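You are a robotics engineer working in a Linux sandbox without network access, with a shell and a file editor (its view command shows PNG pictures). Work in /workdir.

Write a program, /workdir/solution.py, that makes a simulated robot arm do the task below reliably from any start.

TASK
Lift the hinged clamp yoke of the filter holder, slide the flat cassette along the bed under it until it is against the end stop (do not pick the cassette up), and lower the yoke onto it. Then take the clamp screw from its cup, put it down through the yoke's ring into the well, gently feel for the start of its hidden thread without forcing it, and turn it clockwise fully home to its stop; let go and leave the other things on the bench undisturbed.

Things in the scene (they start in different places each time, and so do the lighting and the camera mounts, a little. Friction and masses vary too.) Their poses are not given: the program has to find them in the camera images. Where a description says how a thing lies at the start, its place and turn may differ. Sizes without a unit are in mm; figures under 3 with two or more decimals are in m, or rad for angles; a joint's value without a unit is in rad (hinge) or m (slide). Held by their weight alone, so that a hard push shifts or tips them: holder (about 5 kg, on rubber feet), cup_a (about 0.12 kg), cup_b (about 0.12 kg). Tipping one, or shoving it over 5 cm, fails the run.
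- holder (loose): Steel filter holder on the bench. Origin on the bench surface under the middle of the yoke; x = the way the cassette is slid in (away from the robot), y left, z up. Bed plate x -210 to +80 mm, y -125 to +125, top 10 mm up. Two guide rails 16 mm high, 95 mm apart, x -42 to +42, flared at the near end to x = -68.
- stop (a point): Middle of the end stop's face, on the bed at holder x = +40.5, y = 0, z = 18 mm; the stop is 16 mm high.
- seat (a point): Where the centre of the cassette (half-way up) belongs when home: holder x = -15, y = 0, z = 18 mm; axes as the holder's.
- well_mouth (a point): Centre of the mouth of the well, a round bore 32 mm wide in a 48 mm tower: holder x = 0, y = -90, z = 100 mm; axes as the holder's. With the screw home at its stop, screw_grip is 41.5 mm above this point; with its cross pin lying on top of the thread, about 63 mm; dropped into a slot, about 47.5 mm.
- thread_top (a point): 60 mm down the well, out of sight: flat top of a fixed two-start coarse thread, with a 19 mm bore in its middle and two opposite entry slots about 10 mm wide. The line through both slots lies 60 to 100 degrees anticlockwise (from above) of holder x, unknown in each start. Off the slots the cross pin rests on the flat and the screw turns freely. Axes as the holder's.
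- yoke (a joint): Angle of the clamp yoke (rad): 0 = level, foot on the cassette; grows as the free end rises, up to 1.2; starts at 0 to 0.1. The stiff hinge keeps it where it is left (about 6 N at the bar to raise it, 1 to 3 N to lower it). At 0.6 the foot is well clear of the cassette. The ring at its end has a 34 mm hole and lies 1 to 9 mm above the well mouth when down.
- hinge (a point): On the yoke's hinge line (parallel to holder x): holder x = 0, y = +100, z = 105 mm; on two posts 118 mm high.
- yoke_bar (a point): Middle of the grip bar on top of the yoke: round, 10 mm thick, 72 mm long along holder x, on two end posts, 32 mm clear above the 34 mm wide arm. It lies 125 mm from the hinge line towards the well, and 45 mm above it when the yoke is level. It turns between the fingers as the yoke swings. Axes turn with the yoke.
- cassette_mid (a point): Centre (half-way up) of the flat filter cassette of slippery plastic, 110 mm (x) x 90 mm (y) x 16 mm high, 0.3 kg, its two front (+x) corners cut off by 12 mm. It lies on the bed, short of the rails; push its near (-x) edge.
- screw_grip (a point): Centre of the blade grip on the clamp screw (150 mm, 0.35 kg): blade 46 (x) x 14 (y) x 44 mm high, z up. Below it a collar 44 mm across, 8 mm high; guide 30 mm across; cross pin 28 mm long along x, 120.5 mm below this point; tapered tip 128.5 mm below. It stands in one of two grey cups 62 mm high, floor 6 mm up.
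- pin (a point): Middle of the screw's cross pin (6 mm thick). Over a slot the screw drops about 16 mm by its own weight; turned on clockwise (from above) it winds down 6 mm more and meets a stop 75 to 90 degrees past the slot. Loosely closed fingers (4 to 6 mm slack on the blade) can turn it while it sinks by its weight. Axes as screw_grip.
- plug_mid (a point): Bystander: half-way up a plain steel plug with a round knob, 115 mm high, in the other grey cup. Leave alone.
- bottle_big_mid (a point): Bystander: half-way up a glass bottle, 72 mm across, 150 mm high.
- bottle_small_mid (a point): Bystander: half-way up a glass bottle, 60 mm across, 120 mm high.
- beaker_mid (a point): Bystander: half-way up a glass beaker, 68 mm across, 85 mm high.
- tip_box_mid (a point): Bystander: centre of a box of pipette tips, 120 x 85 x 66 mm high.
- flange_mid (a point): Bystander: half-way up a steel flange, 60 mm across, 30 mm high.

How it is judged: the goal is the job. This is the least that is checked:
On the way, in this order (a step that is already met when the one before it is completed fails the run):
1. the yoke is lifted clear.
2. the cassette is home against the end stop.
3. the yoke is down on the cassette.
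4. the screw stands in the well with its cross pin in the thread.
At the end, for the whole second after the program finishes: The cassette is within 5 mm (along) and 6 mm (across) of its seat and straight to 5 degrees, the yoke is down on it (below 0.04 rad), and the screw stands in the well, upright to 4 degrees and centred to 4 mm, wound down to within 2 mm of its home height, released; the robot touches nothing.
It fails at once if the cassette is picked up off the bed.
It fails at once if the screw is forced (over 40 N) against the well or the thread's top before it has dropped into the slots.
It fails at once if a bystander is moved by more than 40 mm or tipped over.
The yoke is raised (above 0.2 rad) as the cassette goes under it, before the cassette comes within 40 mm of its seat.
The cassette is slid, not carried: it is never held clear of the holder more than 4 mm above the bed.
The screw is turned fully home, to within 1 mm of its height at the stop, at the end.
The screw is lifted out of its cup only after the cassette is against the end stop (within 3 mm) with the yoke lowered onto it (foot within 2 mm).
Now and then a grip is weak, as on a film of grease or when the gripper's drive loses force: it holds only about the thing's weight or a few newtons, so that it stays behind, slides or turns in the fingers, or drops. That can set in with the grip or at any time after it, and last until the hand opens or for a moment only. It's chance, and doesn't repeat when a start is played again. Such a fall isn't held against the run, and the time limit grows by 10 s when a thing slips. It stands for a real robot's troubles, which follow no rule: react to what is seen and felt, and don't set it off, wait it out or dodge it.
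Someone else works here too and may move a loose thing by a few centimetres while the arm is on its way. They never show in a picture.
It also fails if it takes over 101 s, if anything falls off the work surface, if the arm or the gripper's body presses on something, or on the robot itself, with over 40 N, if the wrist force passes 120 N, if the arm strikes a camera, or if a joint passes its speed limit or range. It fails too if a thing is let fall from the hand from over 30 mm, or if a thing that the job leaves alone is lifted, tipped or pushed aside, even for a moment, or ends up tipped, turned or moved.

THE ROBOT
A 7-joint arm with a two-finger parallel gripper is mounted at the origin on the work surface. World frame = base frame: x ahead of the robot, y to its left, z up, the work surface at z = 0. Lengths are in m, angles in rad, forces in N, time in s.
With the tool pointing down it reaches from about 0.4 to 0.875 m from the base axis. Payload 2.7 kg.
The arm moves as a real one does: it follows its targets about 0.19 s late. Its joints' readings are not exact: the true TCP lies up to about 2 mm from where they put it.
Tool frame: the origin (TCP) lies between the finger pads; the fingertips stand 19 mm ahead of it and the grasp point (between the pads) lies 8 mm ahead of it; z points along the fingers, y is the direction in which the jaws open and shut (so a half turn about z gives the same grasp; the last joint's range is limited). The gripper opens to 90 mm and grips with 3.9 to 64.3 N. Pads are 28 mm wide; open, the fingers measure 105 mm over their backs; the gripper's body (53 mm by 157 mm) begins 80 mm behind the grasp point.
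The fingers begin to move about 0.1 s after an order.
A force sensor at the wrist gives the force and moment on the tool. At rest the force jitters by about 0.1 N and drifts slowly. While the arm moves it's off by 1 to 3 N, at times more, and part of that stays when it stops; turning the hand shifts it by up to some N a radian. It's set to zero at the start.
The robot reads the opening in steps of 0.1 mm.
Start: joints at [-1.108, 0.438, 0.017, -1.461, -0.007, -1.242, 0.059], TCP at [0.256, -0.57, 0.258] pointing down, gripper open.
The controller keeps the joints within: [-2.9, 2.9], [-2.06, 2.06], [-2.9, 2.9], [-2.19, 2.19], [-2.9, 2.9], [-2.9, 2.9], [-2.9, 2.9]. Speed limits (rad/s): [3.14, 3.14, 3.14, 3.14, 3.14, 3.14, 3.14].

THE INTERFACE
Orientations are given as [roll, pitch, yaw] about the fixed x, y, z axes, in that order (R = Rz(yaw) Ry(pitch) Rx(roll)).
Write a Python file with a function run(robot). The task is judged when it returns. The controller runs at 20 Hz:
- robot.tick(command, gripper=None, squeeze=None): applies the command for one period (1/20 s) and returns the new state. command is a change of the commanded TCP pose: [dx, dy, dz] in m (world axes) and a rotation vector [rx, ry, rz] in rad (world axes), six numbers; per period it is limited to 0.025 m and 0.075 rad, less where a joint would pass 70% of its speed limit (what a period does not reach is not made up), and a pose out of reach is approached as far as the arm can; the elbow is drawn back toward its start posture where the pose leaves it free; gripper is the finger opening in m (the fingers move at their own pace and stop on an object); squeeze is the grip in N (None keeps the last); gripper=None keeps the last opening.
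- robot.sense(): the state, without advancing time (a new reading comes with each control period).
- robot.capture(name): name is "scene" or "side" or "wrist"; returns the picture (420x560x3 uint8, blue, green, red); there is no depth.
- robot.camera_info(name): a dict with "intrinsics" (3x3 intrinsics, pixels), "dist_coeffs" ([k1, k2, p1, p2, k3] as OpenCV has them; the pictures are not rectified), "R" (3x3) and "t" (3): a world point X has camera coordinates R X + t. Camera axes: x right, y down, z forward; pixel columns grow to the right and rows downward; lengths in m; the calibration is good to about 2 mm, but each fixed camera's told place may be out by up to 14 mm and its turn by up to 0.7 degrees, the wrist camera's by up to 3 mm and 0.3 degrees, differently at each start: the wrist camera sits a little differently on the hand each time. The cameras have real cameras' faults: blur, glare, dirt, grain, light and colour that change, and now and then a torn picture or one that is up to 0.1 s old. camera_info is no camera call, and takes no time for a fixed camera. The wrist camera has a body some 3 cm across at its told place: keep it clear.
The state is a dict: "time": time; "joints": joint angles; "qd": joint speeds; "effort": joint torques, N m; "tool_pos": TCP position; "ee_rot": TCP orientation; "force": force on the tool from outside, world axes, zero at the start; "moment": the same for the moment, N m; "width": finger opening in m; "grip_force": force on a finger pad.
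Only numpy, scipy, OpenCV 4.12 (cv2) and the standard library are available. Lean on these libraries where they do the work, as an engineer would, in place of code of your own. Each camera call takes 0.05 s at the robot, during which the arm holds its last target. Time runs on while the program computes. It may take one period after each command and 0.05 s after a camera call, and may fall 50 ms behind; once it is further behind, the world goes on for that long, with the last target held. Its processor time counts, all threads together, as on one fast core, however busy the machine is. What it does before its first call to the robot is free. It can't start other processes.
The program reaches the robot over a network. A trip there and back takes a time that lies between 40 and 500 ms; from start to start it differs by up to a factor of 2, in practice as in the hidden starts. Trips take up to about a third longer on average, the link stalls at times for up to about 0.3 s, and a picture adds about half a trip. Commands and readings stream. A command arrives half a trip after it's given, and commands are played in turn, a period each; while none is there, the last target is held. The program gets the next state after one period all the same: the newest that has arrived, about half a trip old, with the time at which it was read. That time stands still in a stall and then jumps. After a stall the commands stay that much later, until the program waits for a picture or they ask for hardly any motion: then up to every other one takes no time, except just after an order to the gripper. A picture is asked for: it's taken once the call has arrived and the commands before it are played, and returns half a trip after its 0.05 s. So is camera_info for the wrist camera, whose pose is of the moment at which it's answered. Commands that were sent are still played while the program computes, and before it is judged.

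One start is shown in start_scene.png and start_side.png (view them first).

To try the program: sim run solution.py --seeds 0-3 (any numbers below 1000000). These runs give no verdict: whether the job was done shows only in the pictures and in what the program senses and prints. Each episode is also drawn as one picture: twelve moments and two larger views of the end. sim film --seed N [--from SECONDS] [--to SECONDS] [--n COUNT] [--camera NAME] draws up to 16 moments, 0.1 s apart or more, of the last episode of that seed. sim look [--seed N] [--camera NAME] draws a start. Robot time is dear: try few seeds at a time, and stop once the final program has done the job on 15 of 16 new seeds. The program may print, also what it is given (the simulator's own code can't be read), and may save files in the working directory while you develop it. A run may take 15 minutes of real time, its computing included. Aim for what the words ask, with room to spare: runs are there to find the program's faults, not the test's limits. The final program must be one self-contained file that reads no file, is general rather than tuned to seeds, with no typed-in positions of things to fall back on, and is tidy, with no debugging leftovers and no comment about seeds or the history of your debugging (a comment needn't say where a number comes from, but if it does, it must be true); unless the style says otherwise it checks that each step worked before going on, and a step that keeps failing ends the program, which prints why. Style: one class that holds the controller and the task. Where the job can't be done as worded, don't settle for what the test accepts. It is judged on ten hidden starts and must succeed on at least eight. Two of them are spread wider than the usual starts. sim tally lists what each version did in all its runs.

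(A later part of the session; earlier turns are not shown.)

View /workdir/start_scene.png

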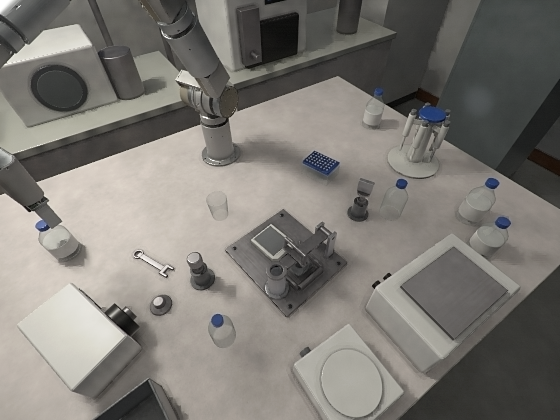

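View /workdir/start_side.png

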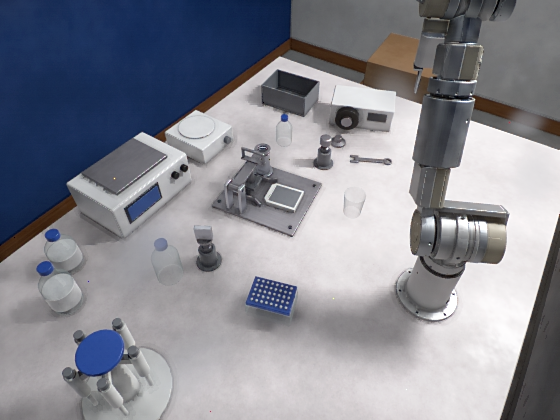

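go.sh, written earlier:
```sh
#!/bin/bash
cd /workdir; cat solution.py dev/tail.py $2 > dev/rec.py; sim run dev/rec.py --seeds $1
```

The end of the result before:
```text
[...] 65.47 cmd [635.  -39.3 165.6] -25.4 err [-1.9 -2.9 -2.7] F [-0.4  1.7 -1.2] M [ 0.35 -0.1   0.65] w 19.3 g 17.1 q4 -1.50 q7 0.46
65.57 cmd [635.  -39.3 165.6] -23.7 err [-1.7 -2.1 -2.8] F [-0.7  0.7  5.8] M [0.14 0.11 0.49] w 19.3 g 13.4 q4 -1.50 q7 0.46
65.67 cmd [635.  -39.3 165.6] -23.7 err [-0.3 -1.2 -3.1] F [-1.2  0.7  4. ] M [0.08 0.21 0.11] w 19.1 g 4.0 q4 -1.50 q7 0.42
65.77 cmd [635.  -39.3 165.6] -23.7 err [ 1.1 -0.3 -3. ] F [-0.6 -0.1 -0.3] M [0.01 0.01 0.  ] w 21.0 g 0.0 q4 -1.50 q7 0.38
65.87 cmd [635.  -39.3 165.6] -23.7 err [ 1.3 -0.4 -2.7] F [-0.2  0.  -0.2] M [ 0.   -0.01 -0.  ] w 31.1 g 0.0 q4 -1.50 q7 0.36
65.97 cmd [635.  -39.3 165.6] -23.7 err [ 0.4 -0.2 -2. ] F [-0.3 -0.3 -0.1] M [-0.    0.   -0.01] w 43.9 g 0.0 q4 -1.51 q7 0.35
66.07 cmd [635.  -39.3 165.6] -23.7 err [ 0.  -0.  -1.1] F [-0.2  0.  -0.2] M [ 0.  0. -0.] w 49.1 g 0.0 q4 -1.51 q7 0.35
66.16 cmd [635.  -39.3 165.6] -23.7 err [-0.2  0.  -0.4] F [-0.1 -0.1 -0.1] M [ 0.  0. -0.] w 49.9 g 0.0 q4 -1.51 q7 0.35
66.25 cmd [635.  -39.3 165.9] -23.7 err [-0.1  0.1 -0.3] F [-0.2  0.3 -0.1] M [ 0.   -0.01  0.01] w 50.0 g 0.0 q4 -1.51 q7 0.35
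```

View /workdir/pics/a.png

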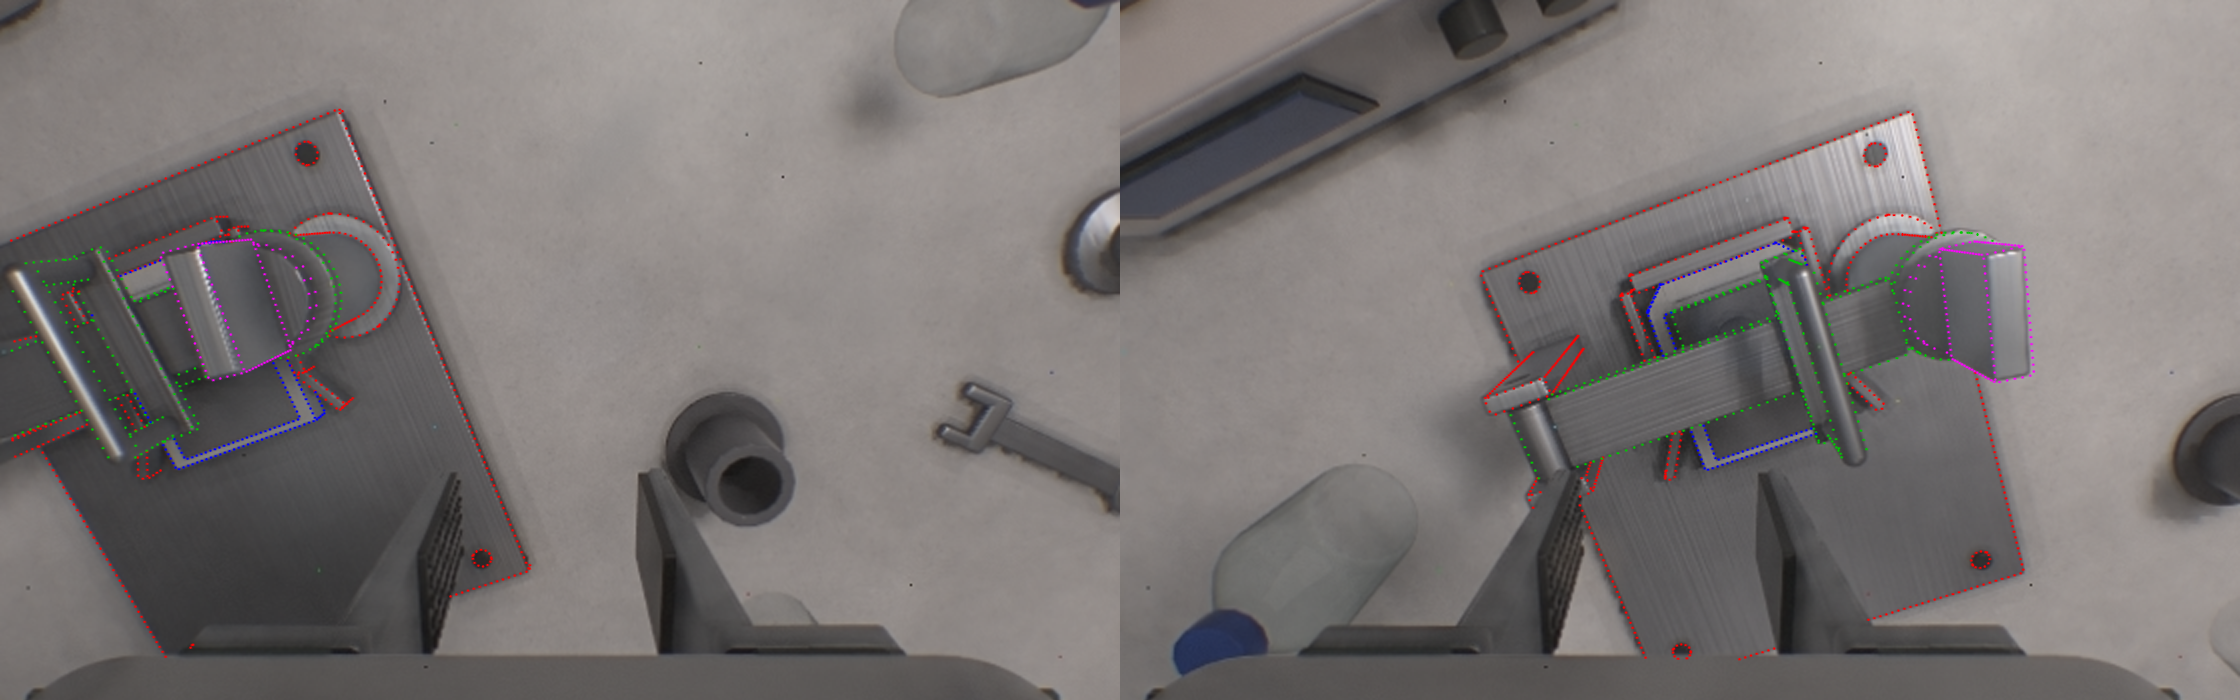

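```bash
cd /workdir/dev && export OPENBLAS_NUM_THREADS=1; cat > t10.py <<'EOF'
from t9 import *
ims=[]
for n in (22,11,12,13,14,15,16):
    R=load(n); V=R['views']
    pairs=[]
    for r in V[-2:]:
        v=mk(r); h,s=fit_holder(v,r['holder']); pairs.append((v,h))
    for lean,sp in ((0.024,0.002),(0.04,0.002),(0.04,0.006)):
        x,f,s=joint(pairs,lean,sp)
        print(n,x,'lean',f[:,0].round(3),'h',(f[:,2]*1e3).round(1),'mean %.1f'%(f[:,2].mean()*1e3),s.round(2))
    if n==22:
        for (v,h),ff in zip(pairs,f):
            pl=well_scene(h)(ff); c=project(v,apply(v.from_world@pl[0][1],[(0,0,-.02)]))[0].astype(int)
            ims.append(draw(v,pl+holder_scene(h)[:2],7,(c[0]-60,c[0]+60,c[1]-50,c[1]+50)))
sheet(ims,2)
EOF
python t10.py
```

View /workdir/pics/a.png

```text
22 [-0.016   0.004   0.043   3.0171] lean [-0.016 -0.016] h [43.1 42.8] mean 42.9 [0.48 0.5 ]
22 [-0.016   0.004   0.043   3.0171] lean [-0.016 -0.016] h [43.1 42.8] mean 42.9 [0.48 0.5 ]
22 [-0.016   0.004   0.043   3.0171] lean [-0.017 -0.014] h [42.9 42.4] mean 42.6 [0.49 0.5 ]
11 [ 0.004  0.     0.042 -0.05 ] lean [0.004 0.004] h [41.6 42.3] mean 42.0 [0.51 0.5 ]
11 [ 0.004  0.     0.042 -0.05 ] lean [0.004 0.004] h [41.6 42.3] mean 42.0 [0.51 0.5 ]
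11 [ 0.004  0.     0.042 -0.05 ] lean [0.004 0.004] h [41.7 42.2] mean 41.9 [0.51 0.5 ]
12 [-0.02    0.008   0.041   2.9171] lean [-0.02  -0.019] h [40.9 41.1] mean 41.0 [0.46 0.54]
12 [-0.02    0.008   0.041   2.9171] lean [-0.02  -0.019] h [40.9 41.1] mean 41.0 [0.46 0.54]
12 [-0.02    0.008   0.041   2.9171] lean [-0.015 -0.016] h [41.  41.2] mean 41.1 [0.54 0.59]
13 [-0.016   0.012   0.042   2.7625] lean [-0.016 -0.016] h [42.7 42.2] mean 42.5 [0.56 0.46]
13 [-0.016   0.012   0.042   2.7625] lean [-0.016 -0.016] h [42.7 42.2] mean 42.5 [0.56 0.46]
13 [-0.016   0.012   0.042   2.7625] lean [-0.015 -0.018] h [42.7 42.2] mean 42.4 [0.56 0.46]
14 [-0.02    0.      0.044   0.1745] lean [-0.02  -0.019] h [43.  42.3] mean 42.7 [0.5 0.6]
14 [-0.02    0.      0.044   0.1745] lean [-0.02  -0.019] h [43.  42.3] mean 42.7 [0.5 0.6]
14 [-0.02    0.      0.044   0.1745] lean [-0.02  -0.018] h [42.9 42.4] mean 42.6 [0.5 0.6]
15 [-0.016   0.      0.041   2.9371] lean [-0.017 -0.017] h [40.8 42.5] mean 41.7 [0.5  0.49]
15 [-0.016   0.      0.041   2.9371] lean [-0.017 -0.017] h [40.8 42.5] mean 41.7 [0.5  0.49]
15 [-0.016   0.      0.041   2.9371] lean [-0.02 -0.02] h [40.4 41.6] mean 41.0 [0.56 0.5 ]
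16 [-0.012   0.004   0.041   0.1245] lean [-0.013 -0.012] h [41.9 40.4] mean 41.2 [0.58 0.44]
16 [-0.012   0.004   0.041   0.1245] lean [-0.013 -0.012] h [41.9 40.4] mean 41.2 [0.58 0.44]
16 [-0.012   0.004   0.041   0.1245] lean [-0.014 -0.011] h [41.7 40.3] mean 41.0 [0.58 0.45]
```

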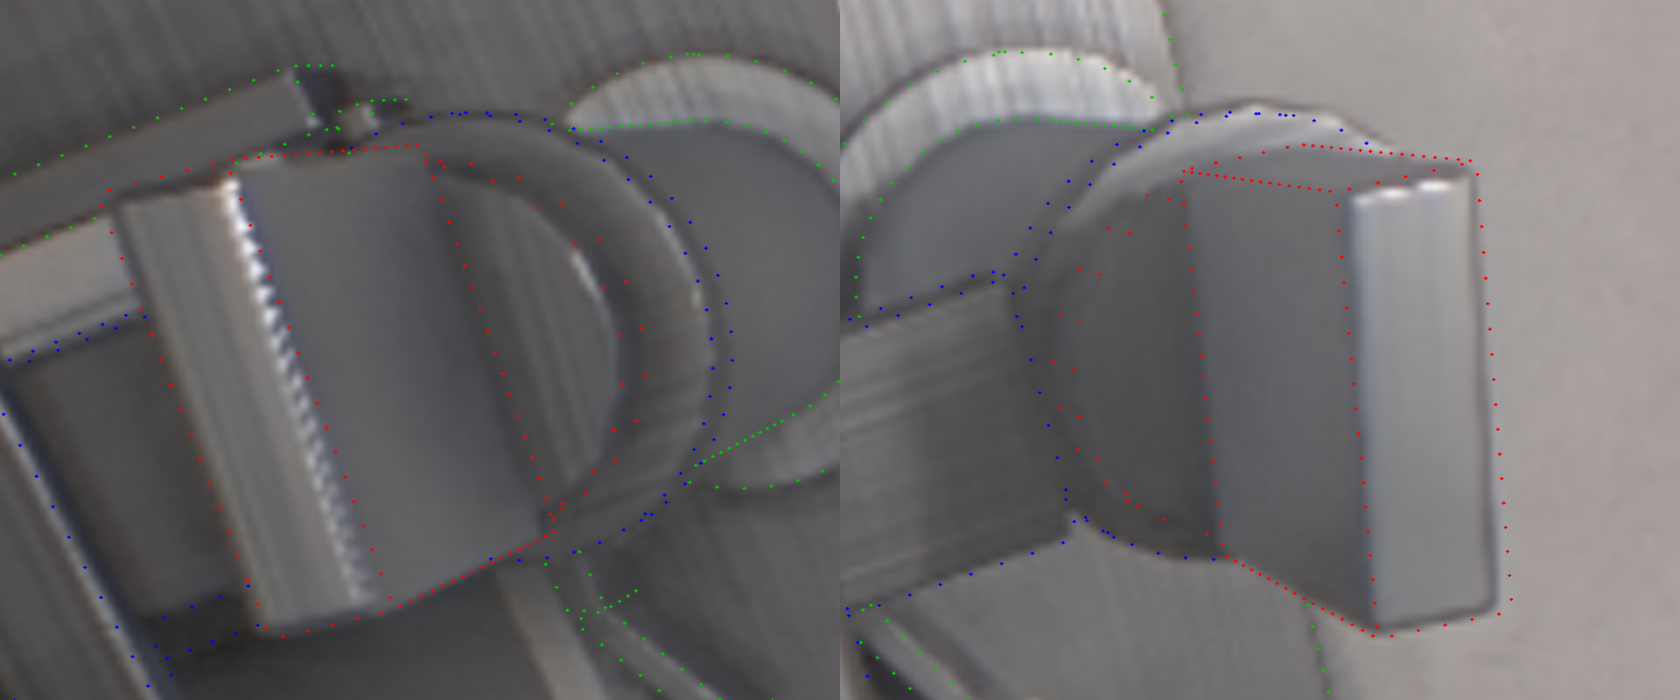

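```bash
cd /workdir && sed -i 's/refine(\*case, x, (0.002, 0.002, 0.005, 0.1)/refine(*case, x, (0.005, 0.005, 0.005, 0.1)/' solution.py && md5sum solution.py && sim run solution.py --seeds 104-107
```

```text
6f1443dc5418fb4780487fd4cfb074bf  solution.py
seed 104: ran (70.4 s, 2.49 s of it while the program computed)
  peaks (forces smoothed over 0.04 s; joint_speed as a share of its limit): {'wrist_N': 18.76, 'joint_speed': 0.57}
  printed:
     14.5 s  the yoke is up, seen at 0.97 rad
     24.9 s  the cassette is home, seen +0.1 mm along and -2.8 mm across from its seat, turned -1.6 degrees
     37.8 s  the yoke is down, seen at 0.004 rad
     56.5 s  the screw is in the well
     68.8 s  the screw is home: the stop was felt, and its grip is seen 43.9 mm over the well
seed 105: ran (74.88 s, 2.38 s of it while the program computed)
  peaks (forces smoothed over 0.04 s; joint_speed as a share of its limit): {'wrist_N': 18.7, 'joint_speed': 0.44}
  printed:
     15.3 s  the yoke is up, seen at 0.95 rad
     29.1 s  the cassette is home, seen +1.4 mm along and -2.5 mm across from its seat, turned -0.2 degrees
     42.2 s  the yoke is down, seen at 0.008 rad
     60.5 s  the screw is in the well
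     73.3 s  the screw is home: the stop was felt, and its grip is seen 44.1 mm over the well
seed 106: ran (72.88 s, 2.32 s of it while the program computed)
  peaks (forces smoothed over 0.04 s; joint_speed as a share of its limit): {'wrist_N': 15.31, 'joint_speed': 0.42}
  printed:
     15.4 s  the yoke is up, seen at 0.97 rad
     25.5 s  the cassette is home, seen +0.4 mm along and +3.1 mm across from its seat, turned +0.2 degrees
     38.4 s  the yoke is down, seen at 0.008 rad
     57.6 s  the screw is in the well
     71.2 s  the screw is home: the stop was felt, and its grip is seen 43.0 mm over the well
seed 107: ran (74.65 s, 2.66 s of it while the program computed)
  peaks (forces smoothed over 0.04 s; joint_speed as a share of its limit): {'wrist_N': 19.11, 'joint_speed': 0.42}
  printed:
     14.7 s  the yoke is up, seen at 0.97 rad
     28.3 s  the cassette is home, seen +0.7 mm along and +2.4 mm across from its seat, turned -0.1 degrees
     41.3 s  the yoke is down, seen at 0.006 rad
     59.8 s  the screw is in the well
     73.0 s  the screw is home: the stop was felt, and its grip is seen 42.3 mm over the well
seed 104 drawn, picture: /workdir/pics/film_33_104.png
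seed 105 drawn, picture: /workdir/pics/film_33_105.png
seed 106 drawn, picture: /workdir/pics/film_33_106.png
seed 107 drawn, picture: /workdir/pics/film_33_107.png
4 run
```

```bash
cd /workdir && cat > dev/touch.py <<'EOF'
def DEV(task):
    inner=task.run
    def probe(name,p,true):
        q=task.on_holder((p[0],p[1],true+FINGERTIP+0.004))
        task.travel(task.at_height(0.23), np.r_[q[:2],0.23,q[3:]], q+shift(z=0.012), speed=0.3)
        task.travel(q,speed=0.04,ramp=0.2); task.hold(0.3)
        z0=task.wrench(3)[2]; rec=[]
        for n in range(70):
            task.tick(task.q-shift(z=0.00018)); rec.append((task.state['tool_pos'][2],task.state['force'][2]-z0))
            if rec[-1][1]>3: break
        for n in range(5): task.tick(); rec.append((task.state['tool_pos'][2],task.state['force'][2]-z0))
        print('TOUCH',name,'nominal %.1f'%(true*1e3),[(round((z-FINGERTIP)*1e3,2),round(f,1)) for z,f in np.array(rec[-10:]).tolist()])
    def go():
        inner(); task.opening=0.0
        probe('post',(-0.024,0.100),0.118)
        probe('blade',(0,-0.09),0.1635)
        probe('bed',(-0.13,-0.05),0.010)
        task.travel(task.at_height(0.2))
    task.run=go
EOF
dev/go.sh 105 dev/touch.py 2>&1 | grep -v ' cup ' | cut -c1-230 | tail -12
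```

```text
     64.8 s  the screw is in the well
     72.4 s  turn_screw -> True F [ 0.1  2.8 -0.4] yaw -29
     75.9 s  holder [ 0.6318  0.0416  0.0003  0.0064 -0.0001 -0.0144 -0.002   0.    ] [0.61 0.43 0.75]
     78.0 s  holder [ 0.6326  0.0401  0.0009  0.0071 -0.     -0.0149 -0.0022  0.0001] [0.67 0.5  0.83]
     78.0 s  inwell 0.0439 160 0.50
     78.0 s  the screw is home: the stop was felt, and its grip is seen 43.9 mm over the well
    TOUCH post nominal 118.0 [(119.84, 0.2), (119.79, 2.8), (119.81, 1.8), (119.8, 2.9), (119.76, 4.2), (119.73, 5.1), (119.74, 6.3), (119.72, 7.3), (119.68, 7.9), (119.68, 8.5)]
    TOUCH blade nominal 163.5 [(165.34, 0.1), (165.13, 1.3), (165.12, 1.6), (165.1, 2.4), (165.06, 3.2), (165.02, 3.9), (165.01, 4.8), (164.94, 5.7), (164.91, 6.9), (164.92, 7.1)]
    TOUCH bed nominal 10.0 [(12.08, 0.3), (11.93, 0.5), (11.79, 0.5), (11.6, 0.2), (11.47, 4.0), (11.46, 5.0), (11.42, 7.2), (11.41, 8.9), (11.4, 10.9), (11.38, 12.2)]
    record 23 cpu 6.4
seed 105 drawn, picture: /workdir/pics/film_34_105.png
1 run
```

```bash
cd /workdir/dev && export OPENBLAS_NUM_THREADS=1; python audit.py 19 20 21 22 23; python - <<'EOF'
from rv import *
for t,s in load(23)['notes']:
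    if not s.startswith('cup') or t>8: print(round(t,1),s[:130])
EOF
sim tally | tail -12
```

```text
19 11-13s:18N 36-40s:18N 50-52s:14N 65-79s:0N | holder [0.599 0.097] [4. 2.] cup [ 0.413 -0.359] [2, 3, 5, 5] peak 27N at 40.3 q4 -2.15 q7 2.74 []
20 10-11s:2N 18-20s:18N 46-50s:18N 59-71s:14N | holder [0.591 0.047] [2. 5.] cup [ 0.372 -0.28 ] [2, 2] peak 21N at 46.1 q4 -2.14 q7 2.75 ['the yoke is at 0.24 rad; trying again', 'the cassette is not home; trying again']
21 10-12s:18N 32-36s:18N 47-58s:14N | holder [ 0.535 -0.084] [3. 3.] cup [ 0.597 -0.379] [1, 233, 114, 128, 272, 1, 1] peak 19N at 36.3 q4 -2.11 q7 2.85 ['the screw is not home; taking hold of it again']
22 10-12s:18N 35-39s:18N 47-59s:14N | holder [0.639 0.048] [3. 4.] cup [0.467 0.358] [562, 561] peak 20N at 35.6 q4 -2.14 q7 2.74 []
23 10-12s:18N 41-45s:18N 54-65s:14N | holder [0.63  0.039] [3. 3.] cup [0.476 0.265] [463, 463] peak 21N at 45.5 q4 -2.14 q7 2.74 ['the cassette is not home; trying again']
3.8 bed [0.63  0.039 0.002] 0.60
6.5 holder [ 0.6325  0.0411  0.0008  0.0055  0.0454 -0.1237  0.0007 -0.0421] [0.65 0.66 0.83]
8.7 holder [ 0.6327  0.0408  0.0012  0.0083  0.0448 -0.1239  0.001  -0.0441] [0.68 0.61 0.73]
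12.5 swing_yoke -> False F [ -1.5 -13.3  11.6] yaw 0
15.4 holder [ 0.6328  0.0403  0.0013  0.0051  0.9535 -0.1235  0.0005 -0.0438] [0.67 0.56 0.78]
15.4 the yoke is up, seen at 0.95 rad
19.2 holder [ 0.6321  0.0412  0.0008  0.0094  0.9537 -0.1238  0.001  -0.0465] [0.64 0.44 0.83]
23.0 push_along -> False F [-7.5  1.6  2.1] yaw 164
23.0 the cassette is not home; trying again
25.6 holder [ 0.6325  0.0414  0.0006  0.0094  0.9538 -0.0512  0.0003 -0.065 ] [0.65 0.53 0.79]
29.9 push_along -> True F [-6.3 -0.7  3.5] yaw 164
31.0 holder [ 0.6325  0.0411  0.0005  0.008   0.9538 -0.0156  0.0003 -0.0469] [0.48 0.   0.56]
31.9 push_along -> True F [-9.2 -1.2  4.7] yaw 164
32.9 holder [ 0.6326  0.0412  0.0009  0.0087  0.9538 -0.0152 -0.0005 -0.0344] [0.48 0.   0.59]
33.9 push_along -> True F [-6.7 -1.6 -1.8] yaw 164
34.4 holder [ 0.6327  0.0424  0.0011  0.0103  0.9538 -0.0148 -0.0024  0.0033] [0.53 0.   0.62]
34.4 the cassette is home, seen +0.2 mm along and -2.4 mm across from its seat, turned +0.2 degrees
39.7 holder [ 0.6327  0.0405  0.0014  0.0057  0.9526 -0.0148 -0.0025  0.0009] [0.69 0.51 0.81]
45.2 swing_yoke -> True F [-3.9 -3.5 11.3] yaw 0
47.9 holder [ 0.6332  0.041   0.0012  0.0076  0.0104 -0.0149 -0.0026 -0.0006] [0.67 0.66 0.83]
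47.9 the yoke is down, seen at 0.010 rad
50.6 cup [ 0.416 -0.195  0.    -0.007 -0.004  0.495] 0.60 0.60 0.31 merit 0.89
52.2 cup [ 0.416 -0.195  0.     0.    -0.007  0.489] 0.61 0.58 0.32 merit 0.87
55.8 held [ 0.0002 -0.0001  0.003 ] pitch 0.005 False
59.1 held [ 0.0002 -0.0001  0.0019] pitch 0.010 False
59.1 holder [ 0.6315  0.0419  0.0011  0.0073  0.0001 -0.0149 -0.0026 -0.0006] [0.56 0.64 0.83]
64.8 lower_screw -> 0.06574999999999992 F [ 0.2 -0.7 -3.2] yaw 118
64.8 the screw is in the well
72.4 turn_screw -> True F [ 0.1  2.8 -0.4] yaw -29
75.9 holder [ 0.6318  0.0416  0.0003  0.0064 -0.0001 -0.0144 -0.002   0.    ] [0.61 0.43 0.75]
78.0 holder [ 0.6326  0.0401  0.0009  0.0071 -0.     -0.0149 -0.0022  0.0001] [0.67 0.5  0.83]
78.0 inwell 0.0439 160 0.50
78.0 the screw is home: the stop was felt, and its grip is seen 43.9 mm over the well
version 8, dev/rec.py: 2 runs, on seeds 5-6; peak wrist force 26 N, highest fall 5 mm, largest shift of a thing to be left alone 3 mm
version 9, dev/rec.py: 4 runs, on seeds 7-10; peak wrist force 21 N, highest fall 8 mm, largest shift of a thing to be left alone 2 mm
version 10, dev/rec.py: 1 runs, on seeds 11; peak wrist force 28 N, highest fall 28 mm, largest shift of a thing to be left alone 2 mm
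version 11, dev/rec.py: 1 runs, on seeds 12; peak wrist force 29 N, highest fall 25 mm, largest shift of a thing to be left alone 2 mm
version 12, dev/rec.py: 1 runs, on seeds 12; peak wrist force 26 N, highest fall 19 mm, largest shift of a thing to be left alone 8 mm
version 13, dev/rec.py: 1 runs, on seeds 13; peak wrist force 21 N, highest fall 3 mm, largest shift of a thing to be left alone 2 mm
version 14, dev/rec.py: 1 runs, on seeds 14; peak wrist force 19 N, highest fall 5 mm, largest shift of a thing to be left alone 3 mm
version 15, solution.py: 4 runs, on seeds 100-103; peak wrist force 22 N, highest fall 9 mm, largest shift of a thing to be left alone 4 mm
version 16, dev/rec.py: 1 runs, on seeds 102; peak wrist force 20 N, highest fall 7 mm, largest shift of a thing to be left alone 4 mm
version 17, solution.py: 4 runs, on seeds 104-107; peak wrist force 19 N, highest fall 7 mm, largest shift of a thing to be left alone 3 mm
version 18, dev/rec.py: 1 runs, on seeds 105; peak wrist force 21 N, highest fall 2 mm, largest shift of a thing to be left alone 3 mm
The program as it stands hasn't run.
```

```bash
cd /workdir/dev && export OPENBLAS_NUM_THREADS=1; python rv.py 23 t 21.2 23.8 | cut -c1-150; python rv.py 23 t 28.3 30.3 2 | cut -c1-150; python rv.py 23 6 7 8 10
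```

View /workdir/pics/a.png

```text
21.20 cmd [428.4  43.   36.3] 164.1 err [ 1.7  0.3 27.3] F [ 0.4 -0.5  0.3] M [ 0.02 -0.03  0.01] w 0.4 g 0.0 q4 -2.13 q7 -2.66
21.25 cmd [428.4  43.   35.6] 164.1 err [ 1.4  0.1 24.4] F [ 0.2 -0.6 -0.1] M [ 0.03 -0.02  0.01] w 0.4 g 0.0 q4 -2.13 q7 -2.67
21.30 cmd [428.4  43.   35.4] 164.1 err [ 1.2 -0.  20.7] F [ 0.4 -0.5  0.6] M [ 0.02 -0.03  0.02] w 0.4 g 0.0 q4 -2.14 q7 -2.67
21.35 cmd [428.4  43.   35.4] 164.1 err [ 1.1 -0.2 16.7] F [ 0.4 -0.1 -0.1] M [ 0.02 -0.03  0.01] w 0.4 g 0.0 q4 -2.14 q7 -2.67
21.39 cmd [428.4  43.   35.4] 164.1 err [ 0.9 -0.3 13.5] F [ 1.1 -0.2  0.4] M [ 0.02 -0.01 -0.01] w 0.4 g 0.0 q4 -2.14 q7 -2.67
21.43 cmd [428.4  43.   35.4] 164.1 err [ 0.8 -0.5 10.4] F [ 0.4 -0.2  0.3] M [ 0.03 -0.03  0.  ] w 0.4 g 0.0 q4 -2.14 q7 -2.67
21.50 cmd [428.4  43.   35.4] 164.1 err [ 0.6 -0.7  6.3] F [ 0.2 -1.   0.4] M [ 0.04 -0.03  0.02] w 0.4 g 0.0 q4 -2.14 q7 -2.67
21.55 cmd [428.9  43.   35.4] 164.1 err [-0.1 -0.5  4. ] F [ 0.2 -0.6  0.4] M [ 0.04 -0.01  0.01] w 0.4 g 0.0 q4 -2.14 q7 -2.67
21.58 cmd [429.9  43.   35.4] 164.1 err [-1.1 -0.4  2.9] F [ 0.4 -0.6 -0.1] M [ 0.03 -0.02  0.01] w 0.4 g 0.0 q4 -2.14 q7 -2.67
21.58 cmd [431.3  43.   35.3] 164.1 err [-2.6 -0.4  3. ] F [ 0.4 -0.6 -0.1] M [ 0.03 -0.02  0.01] w 0.4 g 0.0 q4 -2.14 q7 -2.67
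21.58 cmd [433.2  43.   35.2] 164.1 err [-4.5 -0.5  3. ] F [ 0.4 -0.6 -0.1] M [ 0.03 -0.02  0.01] w 0.4 g 0.0 q4 -2.14 q7 -2.67
21.58 cmd [435.6  43.1  35.2] 164.1 err [-6.9 -0.5  3.1] F [ 0.4 -0.6 -0.1] M [ 0.03 -0.02  0.01] w 0.4 g 0.0 q4 -2.14 q7 -2.67
21.78 cmd [438.5  43.1  35. ] 164.1 err [-9.7 -0.2  1. ] F [ 0.3 -0.5  0. ] M [ 0.03 -0.03  0.01] w 0.4 g 0.0 q4 -2.14 q7 -2.68
21.85 cmd [441.9  43.1  34.9] 164.1 err [-13.1  -0.2   1. ] F [ 0.4 -0.6  0.1] M [ 0.02 -0.03  0.01] w 0.4 g 0.0 q4 -2.14 q7 -2.68
21.90 cmd [445.3  43.1  34.8] 164.1 err [-16.4  -0.3   1. ] F [ 0.4 -0.6  0.1] M [ 0.02 -0.02  0.01] w 0.4 g 0.0 q4 -2.14 q7 -2.68
21.94 cmd [448.8  43.2  34.8] 164.1 err [-19.7  -0.3   0.9] F [ 0.  -0.7  0.1] M [ 0.03 -0.03  0.  ] w 0.4 g 0.0 q4 -2.14 q7 -2.68
22.00 cmd [452.3  43.2  34.8] 164.1 err [-22.6  -0.3   0.8] F [ 0.6 -0.7 -0.1] M [ 0.02 -0.01  0.01] w 0.4 g 0.0 q4 -2.14 q7 -2.68
22.05 cmd [455.8  43.2  34.8] 164.1 err [-25.2  -0.3   0.7] F [ 0.2 -0.7 -0. ] M [ 0.03 -0.    0.01] w 0.4 g 0.0 q4 -2.14 q7 -2.68
22.10 cmd [459.3  43.3  34.8] 164.1 err [-27.4  -0.3   0.5] F [ 0.4 -0.9  0.5] M [ 0.03 -0.01  0.02] w 0.4 g 0.0 q4 -2.14 q7 -2.68
22.13 cmd [462.8  43.3  34.8] 164.1 err [-29.8  -0.3   0.4] F [ 0.2 -1.   0.4] M [0.02 0.   0.01] w 0.4 g 0.0 q4 -2.14 q7 -2.68
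22.20 cmd [466.3  43.3  34.8] 164.1 err [-30.7  -0.3   0.1] F [ 1.  -0.7  0.3] M [ 0.03  0.01 -0.  ] w 0.4 g 0.0 q4 -2.14 q7 -2.68
22.24 cmd [469.8  43.4  34.8] 164.1 err [-32.7  -0.3  -0.3] F [ 1.  -0.8  0.5] M [ 0.04 -0.01 -0.  ] w 0.4 g 0.0 q4 -2.14 q7 -2.68
22.28 cmd [473.3  43.4  34.8] 164.1 err [-35.   -0.4  -0.7] F [-0.1 -0.5 -0.1] M [0.02 0.04 0.01] w 0.4 g 0.0 q4 -2.14 q7 -2.68
22.32 cmd [476.8  43.4  34.8] 164.1 err [-37.   -0.5  -0.9] F [-0.3 -0.6  0.5] M [0.05 0.37 0.01] w 0.4 g 1.5 q4 -2.14 q7 -2.68
22.40 cmd [480.3  43.5  34.8] 164.1 err [-35.   -0.3  -0.9] F [-1.9 -1.  -0.3] M [0.02 0.35 0.03] w 0.4 g 0.7 q4 -2.13 q7 -2.68
22.44 cmd [483.8  43.5  34.8] 164.1 err [-34.6   0.1  -0.8] F [-1.6 -0.7 -0.6] M [0.02 0.27 0.03] w 0.4 g 0.6 q4 -2.12 q7 -2.68
22.50 cmd [487.3  43.6  34.8] 164.1 err [-32.2   1.   -0.6] F [-1.1 -0.5 -0.7] M [0.02 0.25 0.02] w 0.4 g 0.6 q4 -2.11 q7 -2.68
22.52 cmd [490.8  43.6  34.8] 164.1 err [-33.1   1.3  -0.5] F [-0.2  0.  -0.5] M [0.02 0.19 0.01] w 0.4 g 0.5 q4 -2.11 q7 -2.68
22.59 cmd [494.3  43.7  34.8] 164.1 err [-31.4   2.1  -0.3] F [-1.  -0.3 -0.7] M [0.02 0.24 0.  ] w 0.4 g 0.6 q4 -2.10 q7 -2.68
22.66 cmd [497.8  43.7  34.8] 164.1 err [-30.4   2.5  -0.2] F [-1.2 -0.4 -0.5] M [0.06 0.26 0.03] w 0.4 g 0.6 q4 -2.08 q7 -2.68
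22.67 cmd [501.3  43.8  34.8] 164.1 err [-33.4   2.4  -0.1] F [-1.1 -0.5 -0.3] M [0.04 0.27 0.01] w 0.4 g 0.6 q4 -2.08 q7 -2.68
22.67 cmd [504.8  43.9  34.8] 164.1 err [-36.9   2.4  -0.1] F [-1.1 -0.5 -0.3] M [0.04 0.27 0.01] w 0.4 g 0.6 q4 -2.08 q7 -2.68
22.67 cmd [508.3  43.9  34.8] 164.1 err [-40.4   2.3  -0.1] F [-1.1 -0.5 -0.3] M [0.04 0.27 0.01] w 0.4 g 0.6 q4 -2.08 q7 -2.68
22.67 cmd [511.8  44.   34.8] 164.1 err [-43.9   2.3  -0.1] F [-1.1 -0.5 -0.3] M [0.04 0.27 0.01] w 0.4 g 0.6 q4 -2.08 q7 -2.68
22.89 cmd [515.3  44.   34.8] 164.1 err [-36.1   0.8  -0.6] F [-11.8   4.1   5.8] M [0.97 2.31 0.11] w 0.4 g 5.8 q4 -2.05 q7 -2.69
22.95 cmd [518.8  44.1  34.8] 164.1 err [-36.3   0.6  -0.9] F [-15.1   3.9   4.5] M [0.64 2.36 0.06] w 0.4 g 4.4 q4 -2.04 q7 -2.69
22.98 cmd [487.8  43.8  34.8] 164.1 err [-1.4  0.8 -0.7] F [ 0.1 -0.8 -0.3] M [-0.01  0.1   0.02] w 0.4 g 0.3 q4 -2.03 q7 -2.69
23.05 cmd [487.4  43.8  34.8] 164.1 err [6.7 0.7 0. ] F [ 0.2 -0.4 -0.3] M [0.07 0.15 0.03] w 0.4 g 0.5 q4 -2.02 q7 -2.69
23.10 cmd [486.2  43.8  35.1] 164.1 err [12.   0.4  0.1] F [-0.5 -0.2 -0.7] M [0.06 0.23 0.01] w 0.4 g 0.6 q4 -2.01 q7 -2.69
23.15 cmd [483.7  43.7  36.5] 164.1 err [17.7  0.1 -1.2] F [-0.7 -0.4 -0.5] M [0.05 0.29 0.01] w 0.4 g 0.6 q4 -2.00 q7 -2.69
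23.20 cmd [480.2  43.7  40. ] 164.1 err [24.3 -0.4 -4.8] F [-1.  -0.4 -0.2] M [0.04 0.34 0.01] w 0.4 g 0.8 q4 -1.99 q7 -2.69
23.25 cmd [476.3  43.7  46.5] 164.1 err [ 31.4  -0.7 -11.3] F [-1.5 -0.5  0.5] M [0.05 0.4  0.01] w 0.4 g 0.9 q4 -1.98 q7 -2.69
23.30 cmd [472.7  43.6  56.5] 164.1 err [ 38.3  -0.9 -21.3] F [-0.3 -0.9  0.8] M [0.01 0.23 0.02] w 0.4 g 0.7 q4 -1.97 q7 -2.69
23.34 cmd [470.4  43.6  69.6] 164.1 err [ 41.2  -0.7 -34.3] F [-0.9 -0.5  1. ] M [0.07 0.12 0.02] w 0.4 g 0.0 q4 -1.97 q7 -2.69
23.39 cmd [470.   43.5  85.1] 164.1 err [ 39.4  -0.9 -50.5] F [ 1.1 -0.4  0.7] M [ 0.04 -0.05  0.  ] w 0.4 g 0.0 q4 -1.98 q7 -2.69
23.44 cmd [471.7  43.3 101.7] 164.1 err [ 33.3  -1.1 -68.1] F [ 0.5 -1.   0.6] M [ 0.03 -0.03  0.02] w 0.4 g 0.0 q4 -1.99 q7 -2.69
23.50 cmd [475.   43.  118.6] 164.1 err [ 24.3  -1.  -85.4] F [-0.4 -1.2 -0.5] M [0.03 0.02 0.02] w 0.4 g 0.0 q4 -2.00 q7 -2.69
23.55 cmd [479.4  42.7 135.3] 164.1 err [  15.7   -0.8 -101.2] F [ 0.7 -1.4 -0.6] M [0.02 0.01 0.03] w 0.4 g 0.0 q4 -2.01 q7 -2.70
23.59 cmd [484.6  42.3 151.9] 164.1 err [   7.3   -0.3 -115.9] F [-0.2 -0.4 -1.3] M [0.01 0.03 0.02] w 0.4 g 0.0 q4 -2.02 q7 -2.70
23.64 cmd [490.2  41.8 168.5] 164.1 err [  -0.9    0.5 -128.3] F [ 0.7 -0.7 -0.5] M [ 0.05 -0.03  0.03] w 0.4 g 0.0 q4 -2.02 q7 -2.70
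23.70 cmd [495.9  41.4 185. ] 164.0 err [ -10.5    1.3 -136.8] F [-0.3 -1.2 -0.9] M [0.03 0.03 0.02] w 0.4 g 0.0 q4 -2.03 q7 -2.70
23.74 cmd [501.5  41.  201.5] 163.6 err [ -18.6    1.7 -145.7] F [-0.4 -1.  -0.9] M [0.03 0.05 0.02] w 0.4 g 0.0 q4 -2.03 q7 -2.70
23.80 cmd [506.9  40.6 218.2] 162.8 err [ -27.7    1.8 -149.8] F [-0.2 -1.  -0.9] M [0.03 0.05 0.02] w 0.4 g 0.0 q4 -2.03 q7 -2.70
28.34 cmd [521.5  42.9  34.6] 164.1 err [-21.3   0.3  -1.9] F [-0.4 -1.  -0.2] M [0.01 0.07 0.02] w 0.4 g 0.0 q4 -1.99 q7 -2.72
28.46 cmd [527.5  42.9  34.6] 164.1 err [-21.9   1.   -1.8] F [ 0.4 -0.6  0.1] M [0.02 0.04 0.01] w 0.4 g 0.0 q4 -1.98 q7 -2.72
28.55 cmd [532.1  43.   34.6] 164.1 err [-20.3   1.8  -1.2] F [ 0.5 -0.3 -0.4] M [0.03 0.02 0.01] w 0.4 g 0.0 q4 -1.97 q7 -2.72
28.64 cmd [535.6  43.   34.6] 164.1 err [-18.3   1.4  -1.2] F [-2.1 -0.6  0. ] M [0.03 0.35 0.03] w 0.4 g 0.8 q4 -1.95 q7 -2.72
28.73 cmd [538.3  43.   34.6] 164.1 err [-14.8   1.3  -1.1] F [-1.1 -0.7 -0.6] M [0.06 0.26 0.04] w 0.4 g 0.6 q4 -1.94 q7 -2.72
28.85 cmd [540.3  43.   34.6] 164.1 err [-10.5   0.8  -1. ] F [-1.1 -0.5 -0.7] M [0.03 0.24 0.02] w 0.4 g 0.6 q4 -1.92 q7 -2.72
28.94 cmd [541.9  43.   34.6] 164.1 err [-8.4  0.4 -0.9] F [-1.  -0.8 -0.5] M [0.04 0.26 0.02] w 0.4 g 0.6 q4 -1.91 q7 -2.72
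29.05 cmd [543.1  43.1  34.6] 164.1 err [-6.2  0.1 -0.7] F [-1.  -0.8 -0.8] M [0.02 0.26 0.02] w 0.4 g 0.6 q4 -1.90 q7 -2.72
29.15 cmd [544.1  43.1  34.6] 164.1 err [-4.8 -0.  -0.7] F [-1.5 -0.8 -0.8] M [0.04 0.25 0.04] w 0.4 g 0.6 q4 -1.90 q7 -2.72
29.25 cmd [545.1  43.1  34.6] 164.1 err [-4.  -0.1 -0.6] F [-1.2 -0.8 -0.3] M [0.05 0.26 0.02] w 0.4 g 0.6 q4 -1.89 q7 -2.72
29.35 cmd [546.1  43.9  34.6] 164.1 err [-3.6 -0.9 -0.6] F [-1.1 -0.9 -0.8] M [0.04 0.26 0.03] w 0.4 g 0.6 q4 -1.89 q7 -2.72
29.43 cmd [547.1  44.6  34.6] 164.1 err [-3.7 -1.5 -0.6] F [-1.  -0.7 -0.9] M [0.03 0.26 0.03] w 0.4 g 0.6 q4 -1.88 q7 -2.72
29.53 cmd [548.1  44.6  34.6] 164.1 err [-3.5 -1.4 -0.6] F [-1.1 -0.6 -0.5] M [0.03 0.27 0.03] w 0.4 g 0.6 q4 -1.88 q7 -2.72
29.64 cmd [549.1  44.6  34.6] 164.1 err [-3.4 -1.3 -0.5] F [-1.1 -0.4 -0.8] M [0.02 0.27 0.02] w 0.4 g 0.6 q4 -1.88 q7 -2.72
29.75 cmd [550.1  44.6  34.6] 164.1 err [-3.5 -1.1 -0.6] F [-2.2 -0.8 -0. ] M [-0.01  0.52  0.02] w 0.4 g 1.3 q4 -1.88 q7 -2.72
29.85 cmd [551.1  44.6  34.6] 164.1 err [-4.3 -1.1 -0.7] F [-4.5 -0.8  2.3] M [-0.02  0.99  0.02] w 0.4 g 2.4 q4 -1.87 q7 -2.72
29.95 cmd [544.6  44.5  34.6] 164.1 err [ 2.3 -1.  -0.8] F [-6.7 -0.7  3.8] M [-0.    1.43  0.03] w 0.4 g 3.5 q4 -1.87 q7 -2.72
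30.05 cmd [544.6  44.5  34.6] 164.1 err [ 2.3 -1.  -1. ] F [-8.5 -0.4  4.7] M [0.01 1.77 0.03] w 0.4 g 4.4 q4 -1.87 q7 -2.72
30.15 cmd [544.6  44.5  34.6] 164.1 err [ 2.4 -1.  -1.1] F [-9.1 -0.4  4.5] M [0.04 1.89 0.03] w 0.4 g 4.7 q4 -1.87 q7 -2.72
30.24 cmd [544.6  44.5  34.6] 164.1 err [ 2.3 -1.  -1.1] F [-7.8 -0.4  4.5] M [0.07 1.67 0.04] w 0.4 g 4.2 q4 -1.87 q7 -2.72
```

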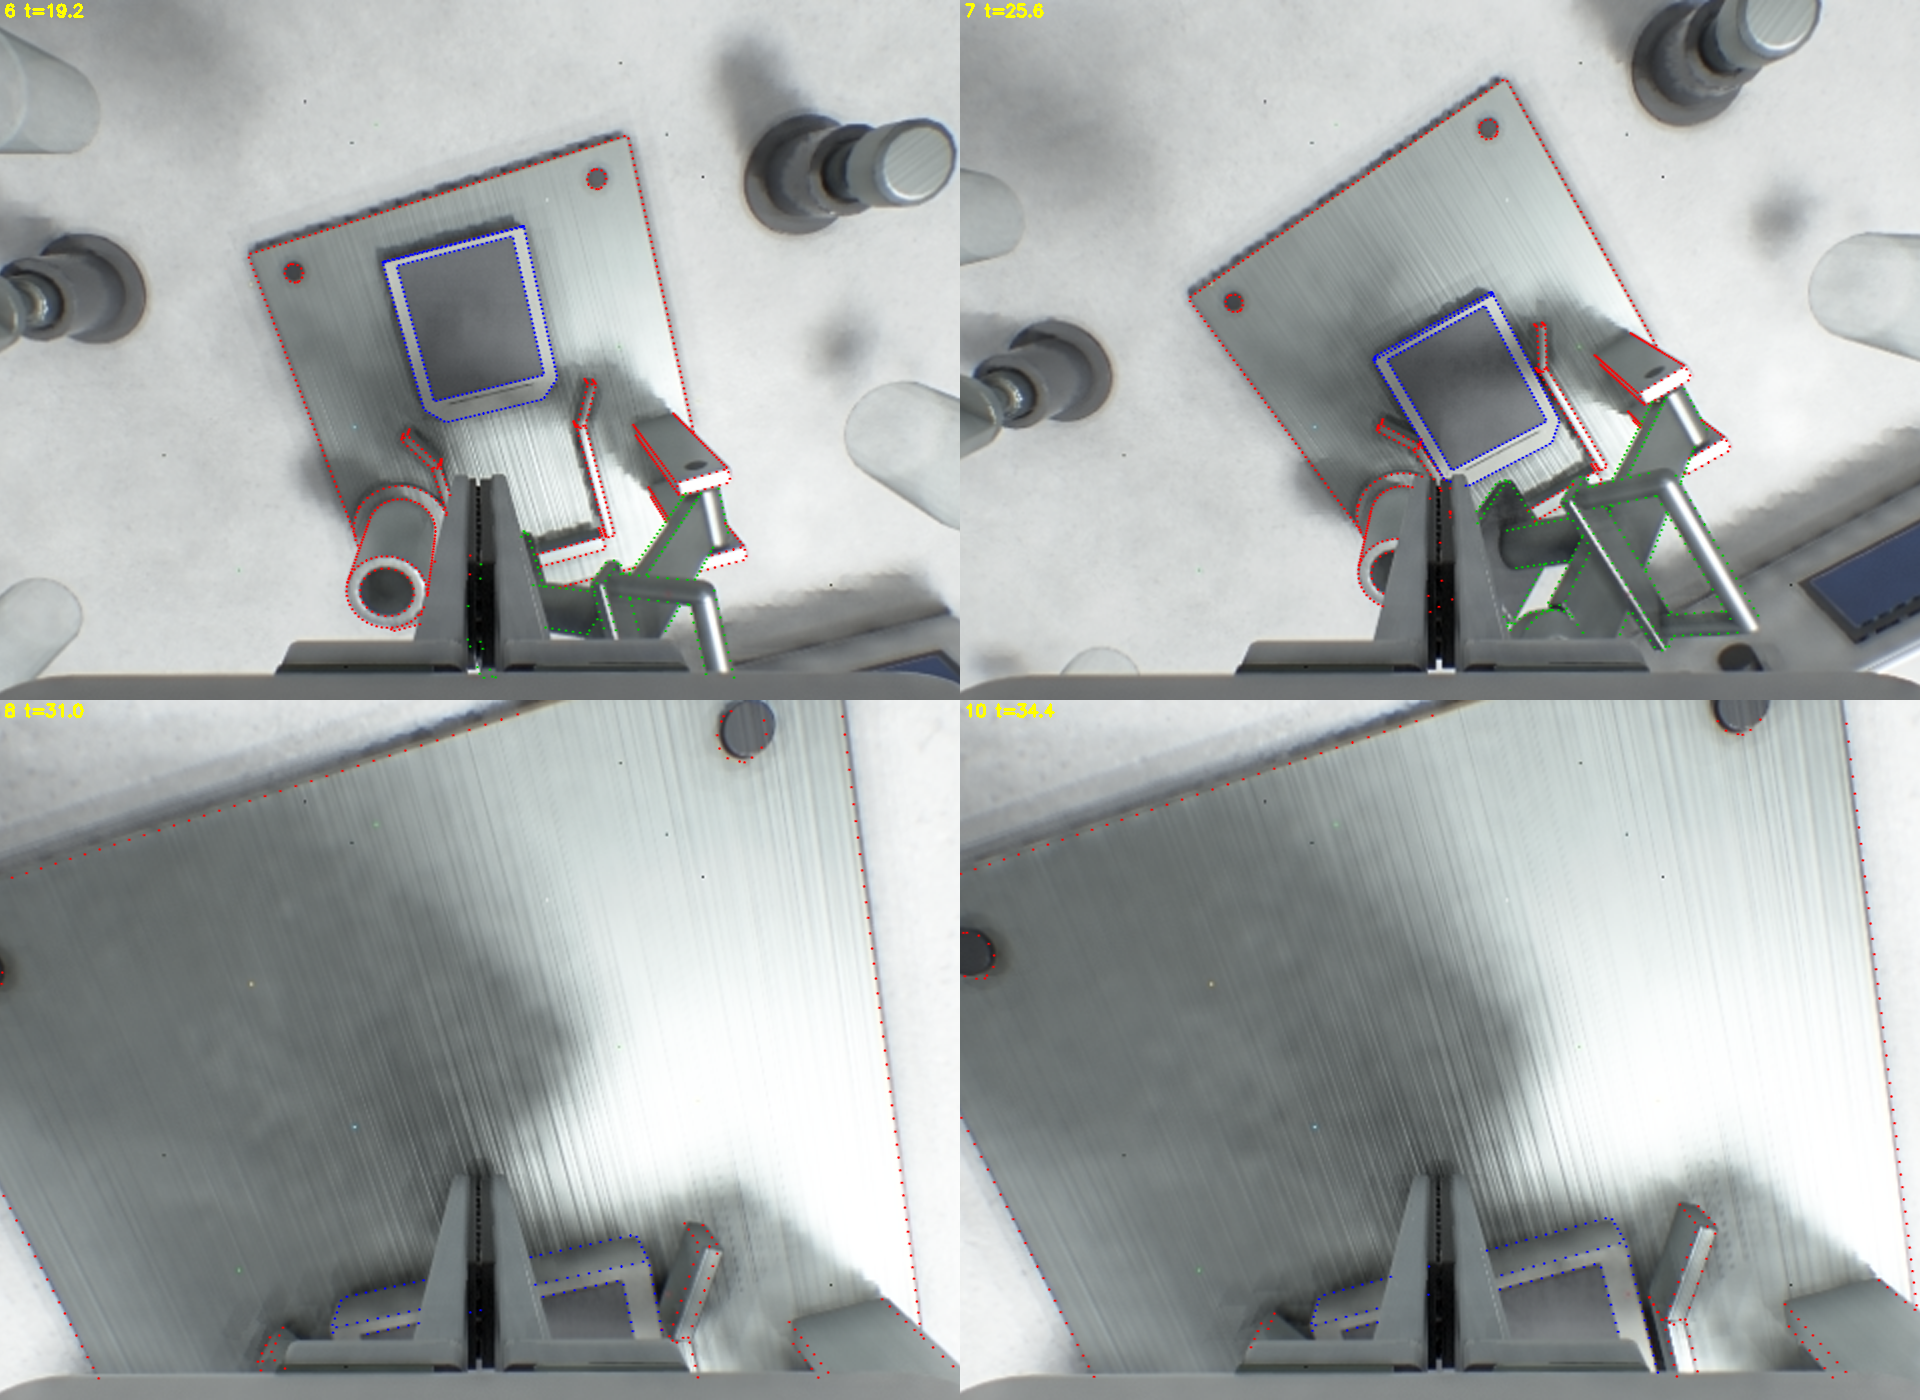

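```bash
cd /workdir && cat > /tmp/e4.py <<'EOF'
exec(open('/workdir/dev/ed.py').read())
rep("""GRIP_ON_THREAD = 0.063          # heights of the screw's grip over the well's mouth
GRIP_AT_HOME = 0.0415
""","""GRIP_ON_THREAD = 0.063          # heights of the screw's grip over the well's mouth
GRIP_AT_HOME = 0.0415
HEIGHT_TOLERANCE = 0.0045       # for that height in pictures, which read up to 3 mm high
""")
rep("GRIP_AT_HOME + 0.003","GRIP_AT_HOME + HEIGHT_TOLERANCE")
rep("0.010, 0.07))","0.010, 0.05))")
save()
EOF
python /tmp/e4.py; awk 'length>120' solution.py; md5sum solution.py; sim run solution.py --seeds 200-203 | grep -v drawn
```

```text
96d8eace4d4f340a123d36a30d319db0  solution.py
seed 200: ran (71.63 s, 2.51 s of it while the program computed)
  peaks (forces smoothed over 0.04 s; joint_speed as a share of its limit): {'wrist_N': 20.64, 'joint_speed': 0.44}
  printed:
     14.6 s  the yoke is up, seen at 0.98 rad
     25.9 s  the cassette is home, seen +0.5 mm along and +0.3 mm across from its seat, turned -1.6 degrees
     39.2 s  the yoke is down, seen at 0.006 rad
     57.9 s  the screw is in the well
     70.0 s  the screw is home: the stop was felt, and its grip is seen 44.2 mm over the well
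seed 201: ran (72.33 s, 2.38 s of it while the program computed)
  peaks (forces smoothed over 0.04 s; joint_speed as a share of its limit): {'wrist_N': 18.6, 'joint_speed': 0.45}
  printed:
     14.9 s  the yoke is up, seen at 0.97 rad
     25.8 s  the cassette is home, seen +0.4 mm along and -1.3 mm across from its seat, turned +0.9 degrees
     38.8 s  the yoke is down, seen at -0.000 rad
     58.1 s  the screw is in the well
     70.7 s  the screw is home: the stop was felt, and its grip is seen 44.7 mm over the well
seed 202: ran (72.61 s, 2.48 s of it while the program computed)
  peaks (forces smoothed over 0.04 s; joint_speed as a share of its limit): {'wrist_N': 22.12, 'joint_speed': 0.45}
  printed:
     15.3 s  the yoke is up, seen at 0.98 rad
     26.4 s  the cassette is home, seen +0.8 mm along and -2.0 mm across from its seat, turned -0.6 degrees
     39.7 s  the yoke is down, seen at 0.010 rad
     58.4 s  the screw is in the well
     71.0 s  the screw is home: the stop was felt, and its grip is seen 43.9 mm over the well
seed 203: ran (74.66 s, 2.65 s of it while the program computed)
  peaks (forces smoothed over 0.04 s; joint_speed as a share of its limit): {'wrist_N': 20.23, 'joint_speed': 0.44}
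  printed:
     15.6 s  the yoke is up, seen at 0.99 rad
     29.2 s  the cassette is home, seen +0.6 mm along and +1.0 mm across from its seat, turned +0.2 degrees
     42.6 s  the yoke is down, seen at 0.009 rad
     61.5 s  the screw is in the well
     73.0 s  the screw is home: the stop was felt, and its grip is seen 43.1 mm over the well
4 run
```

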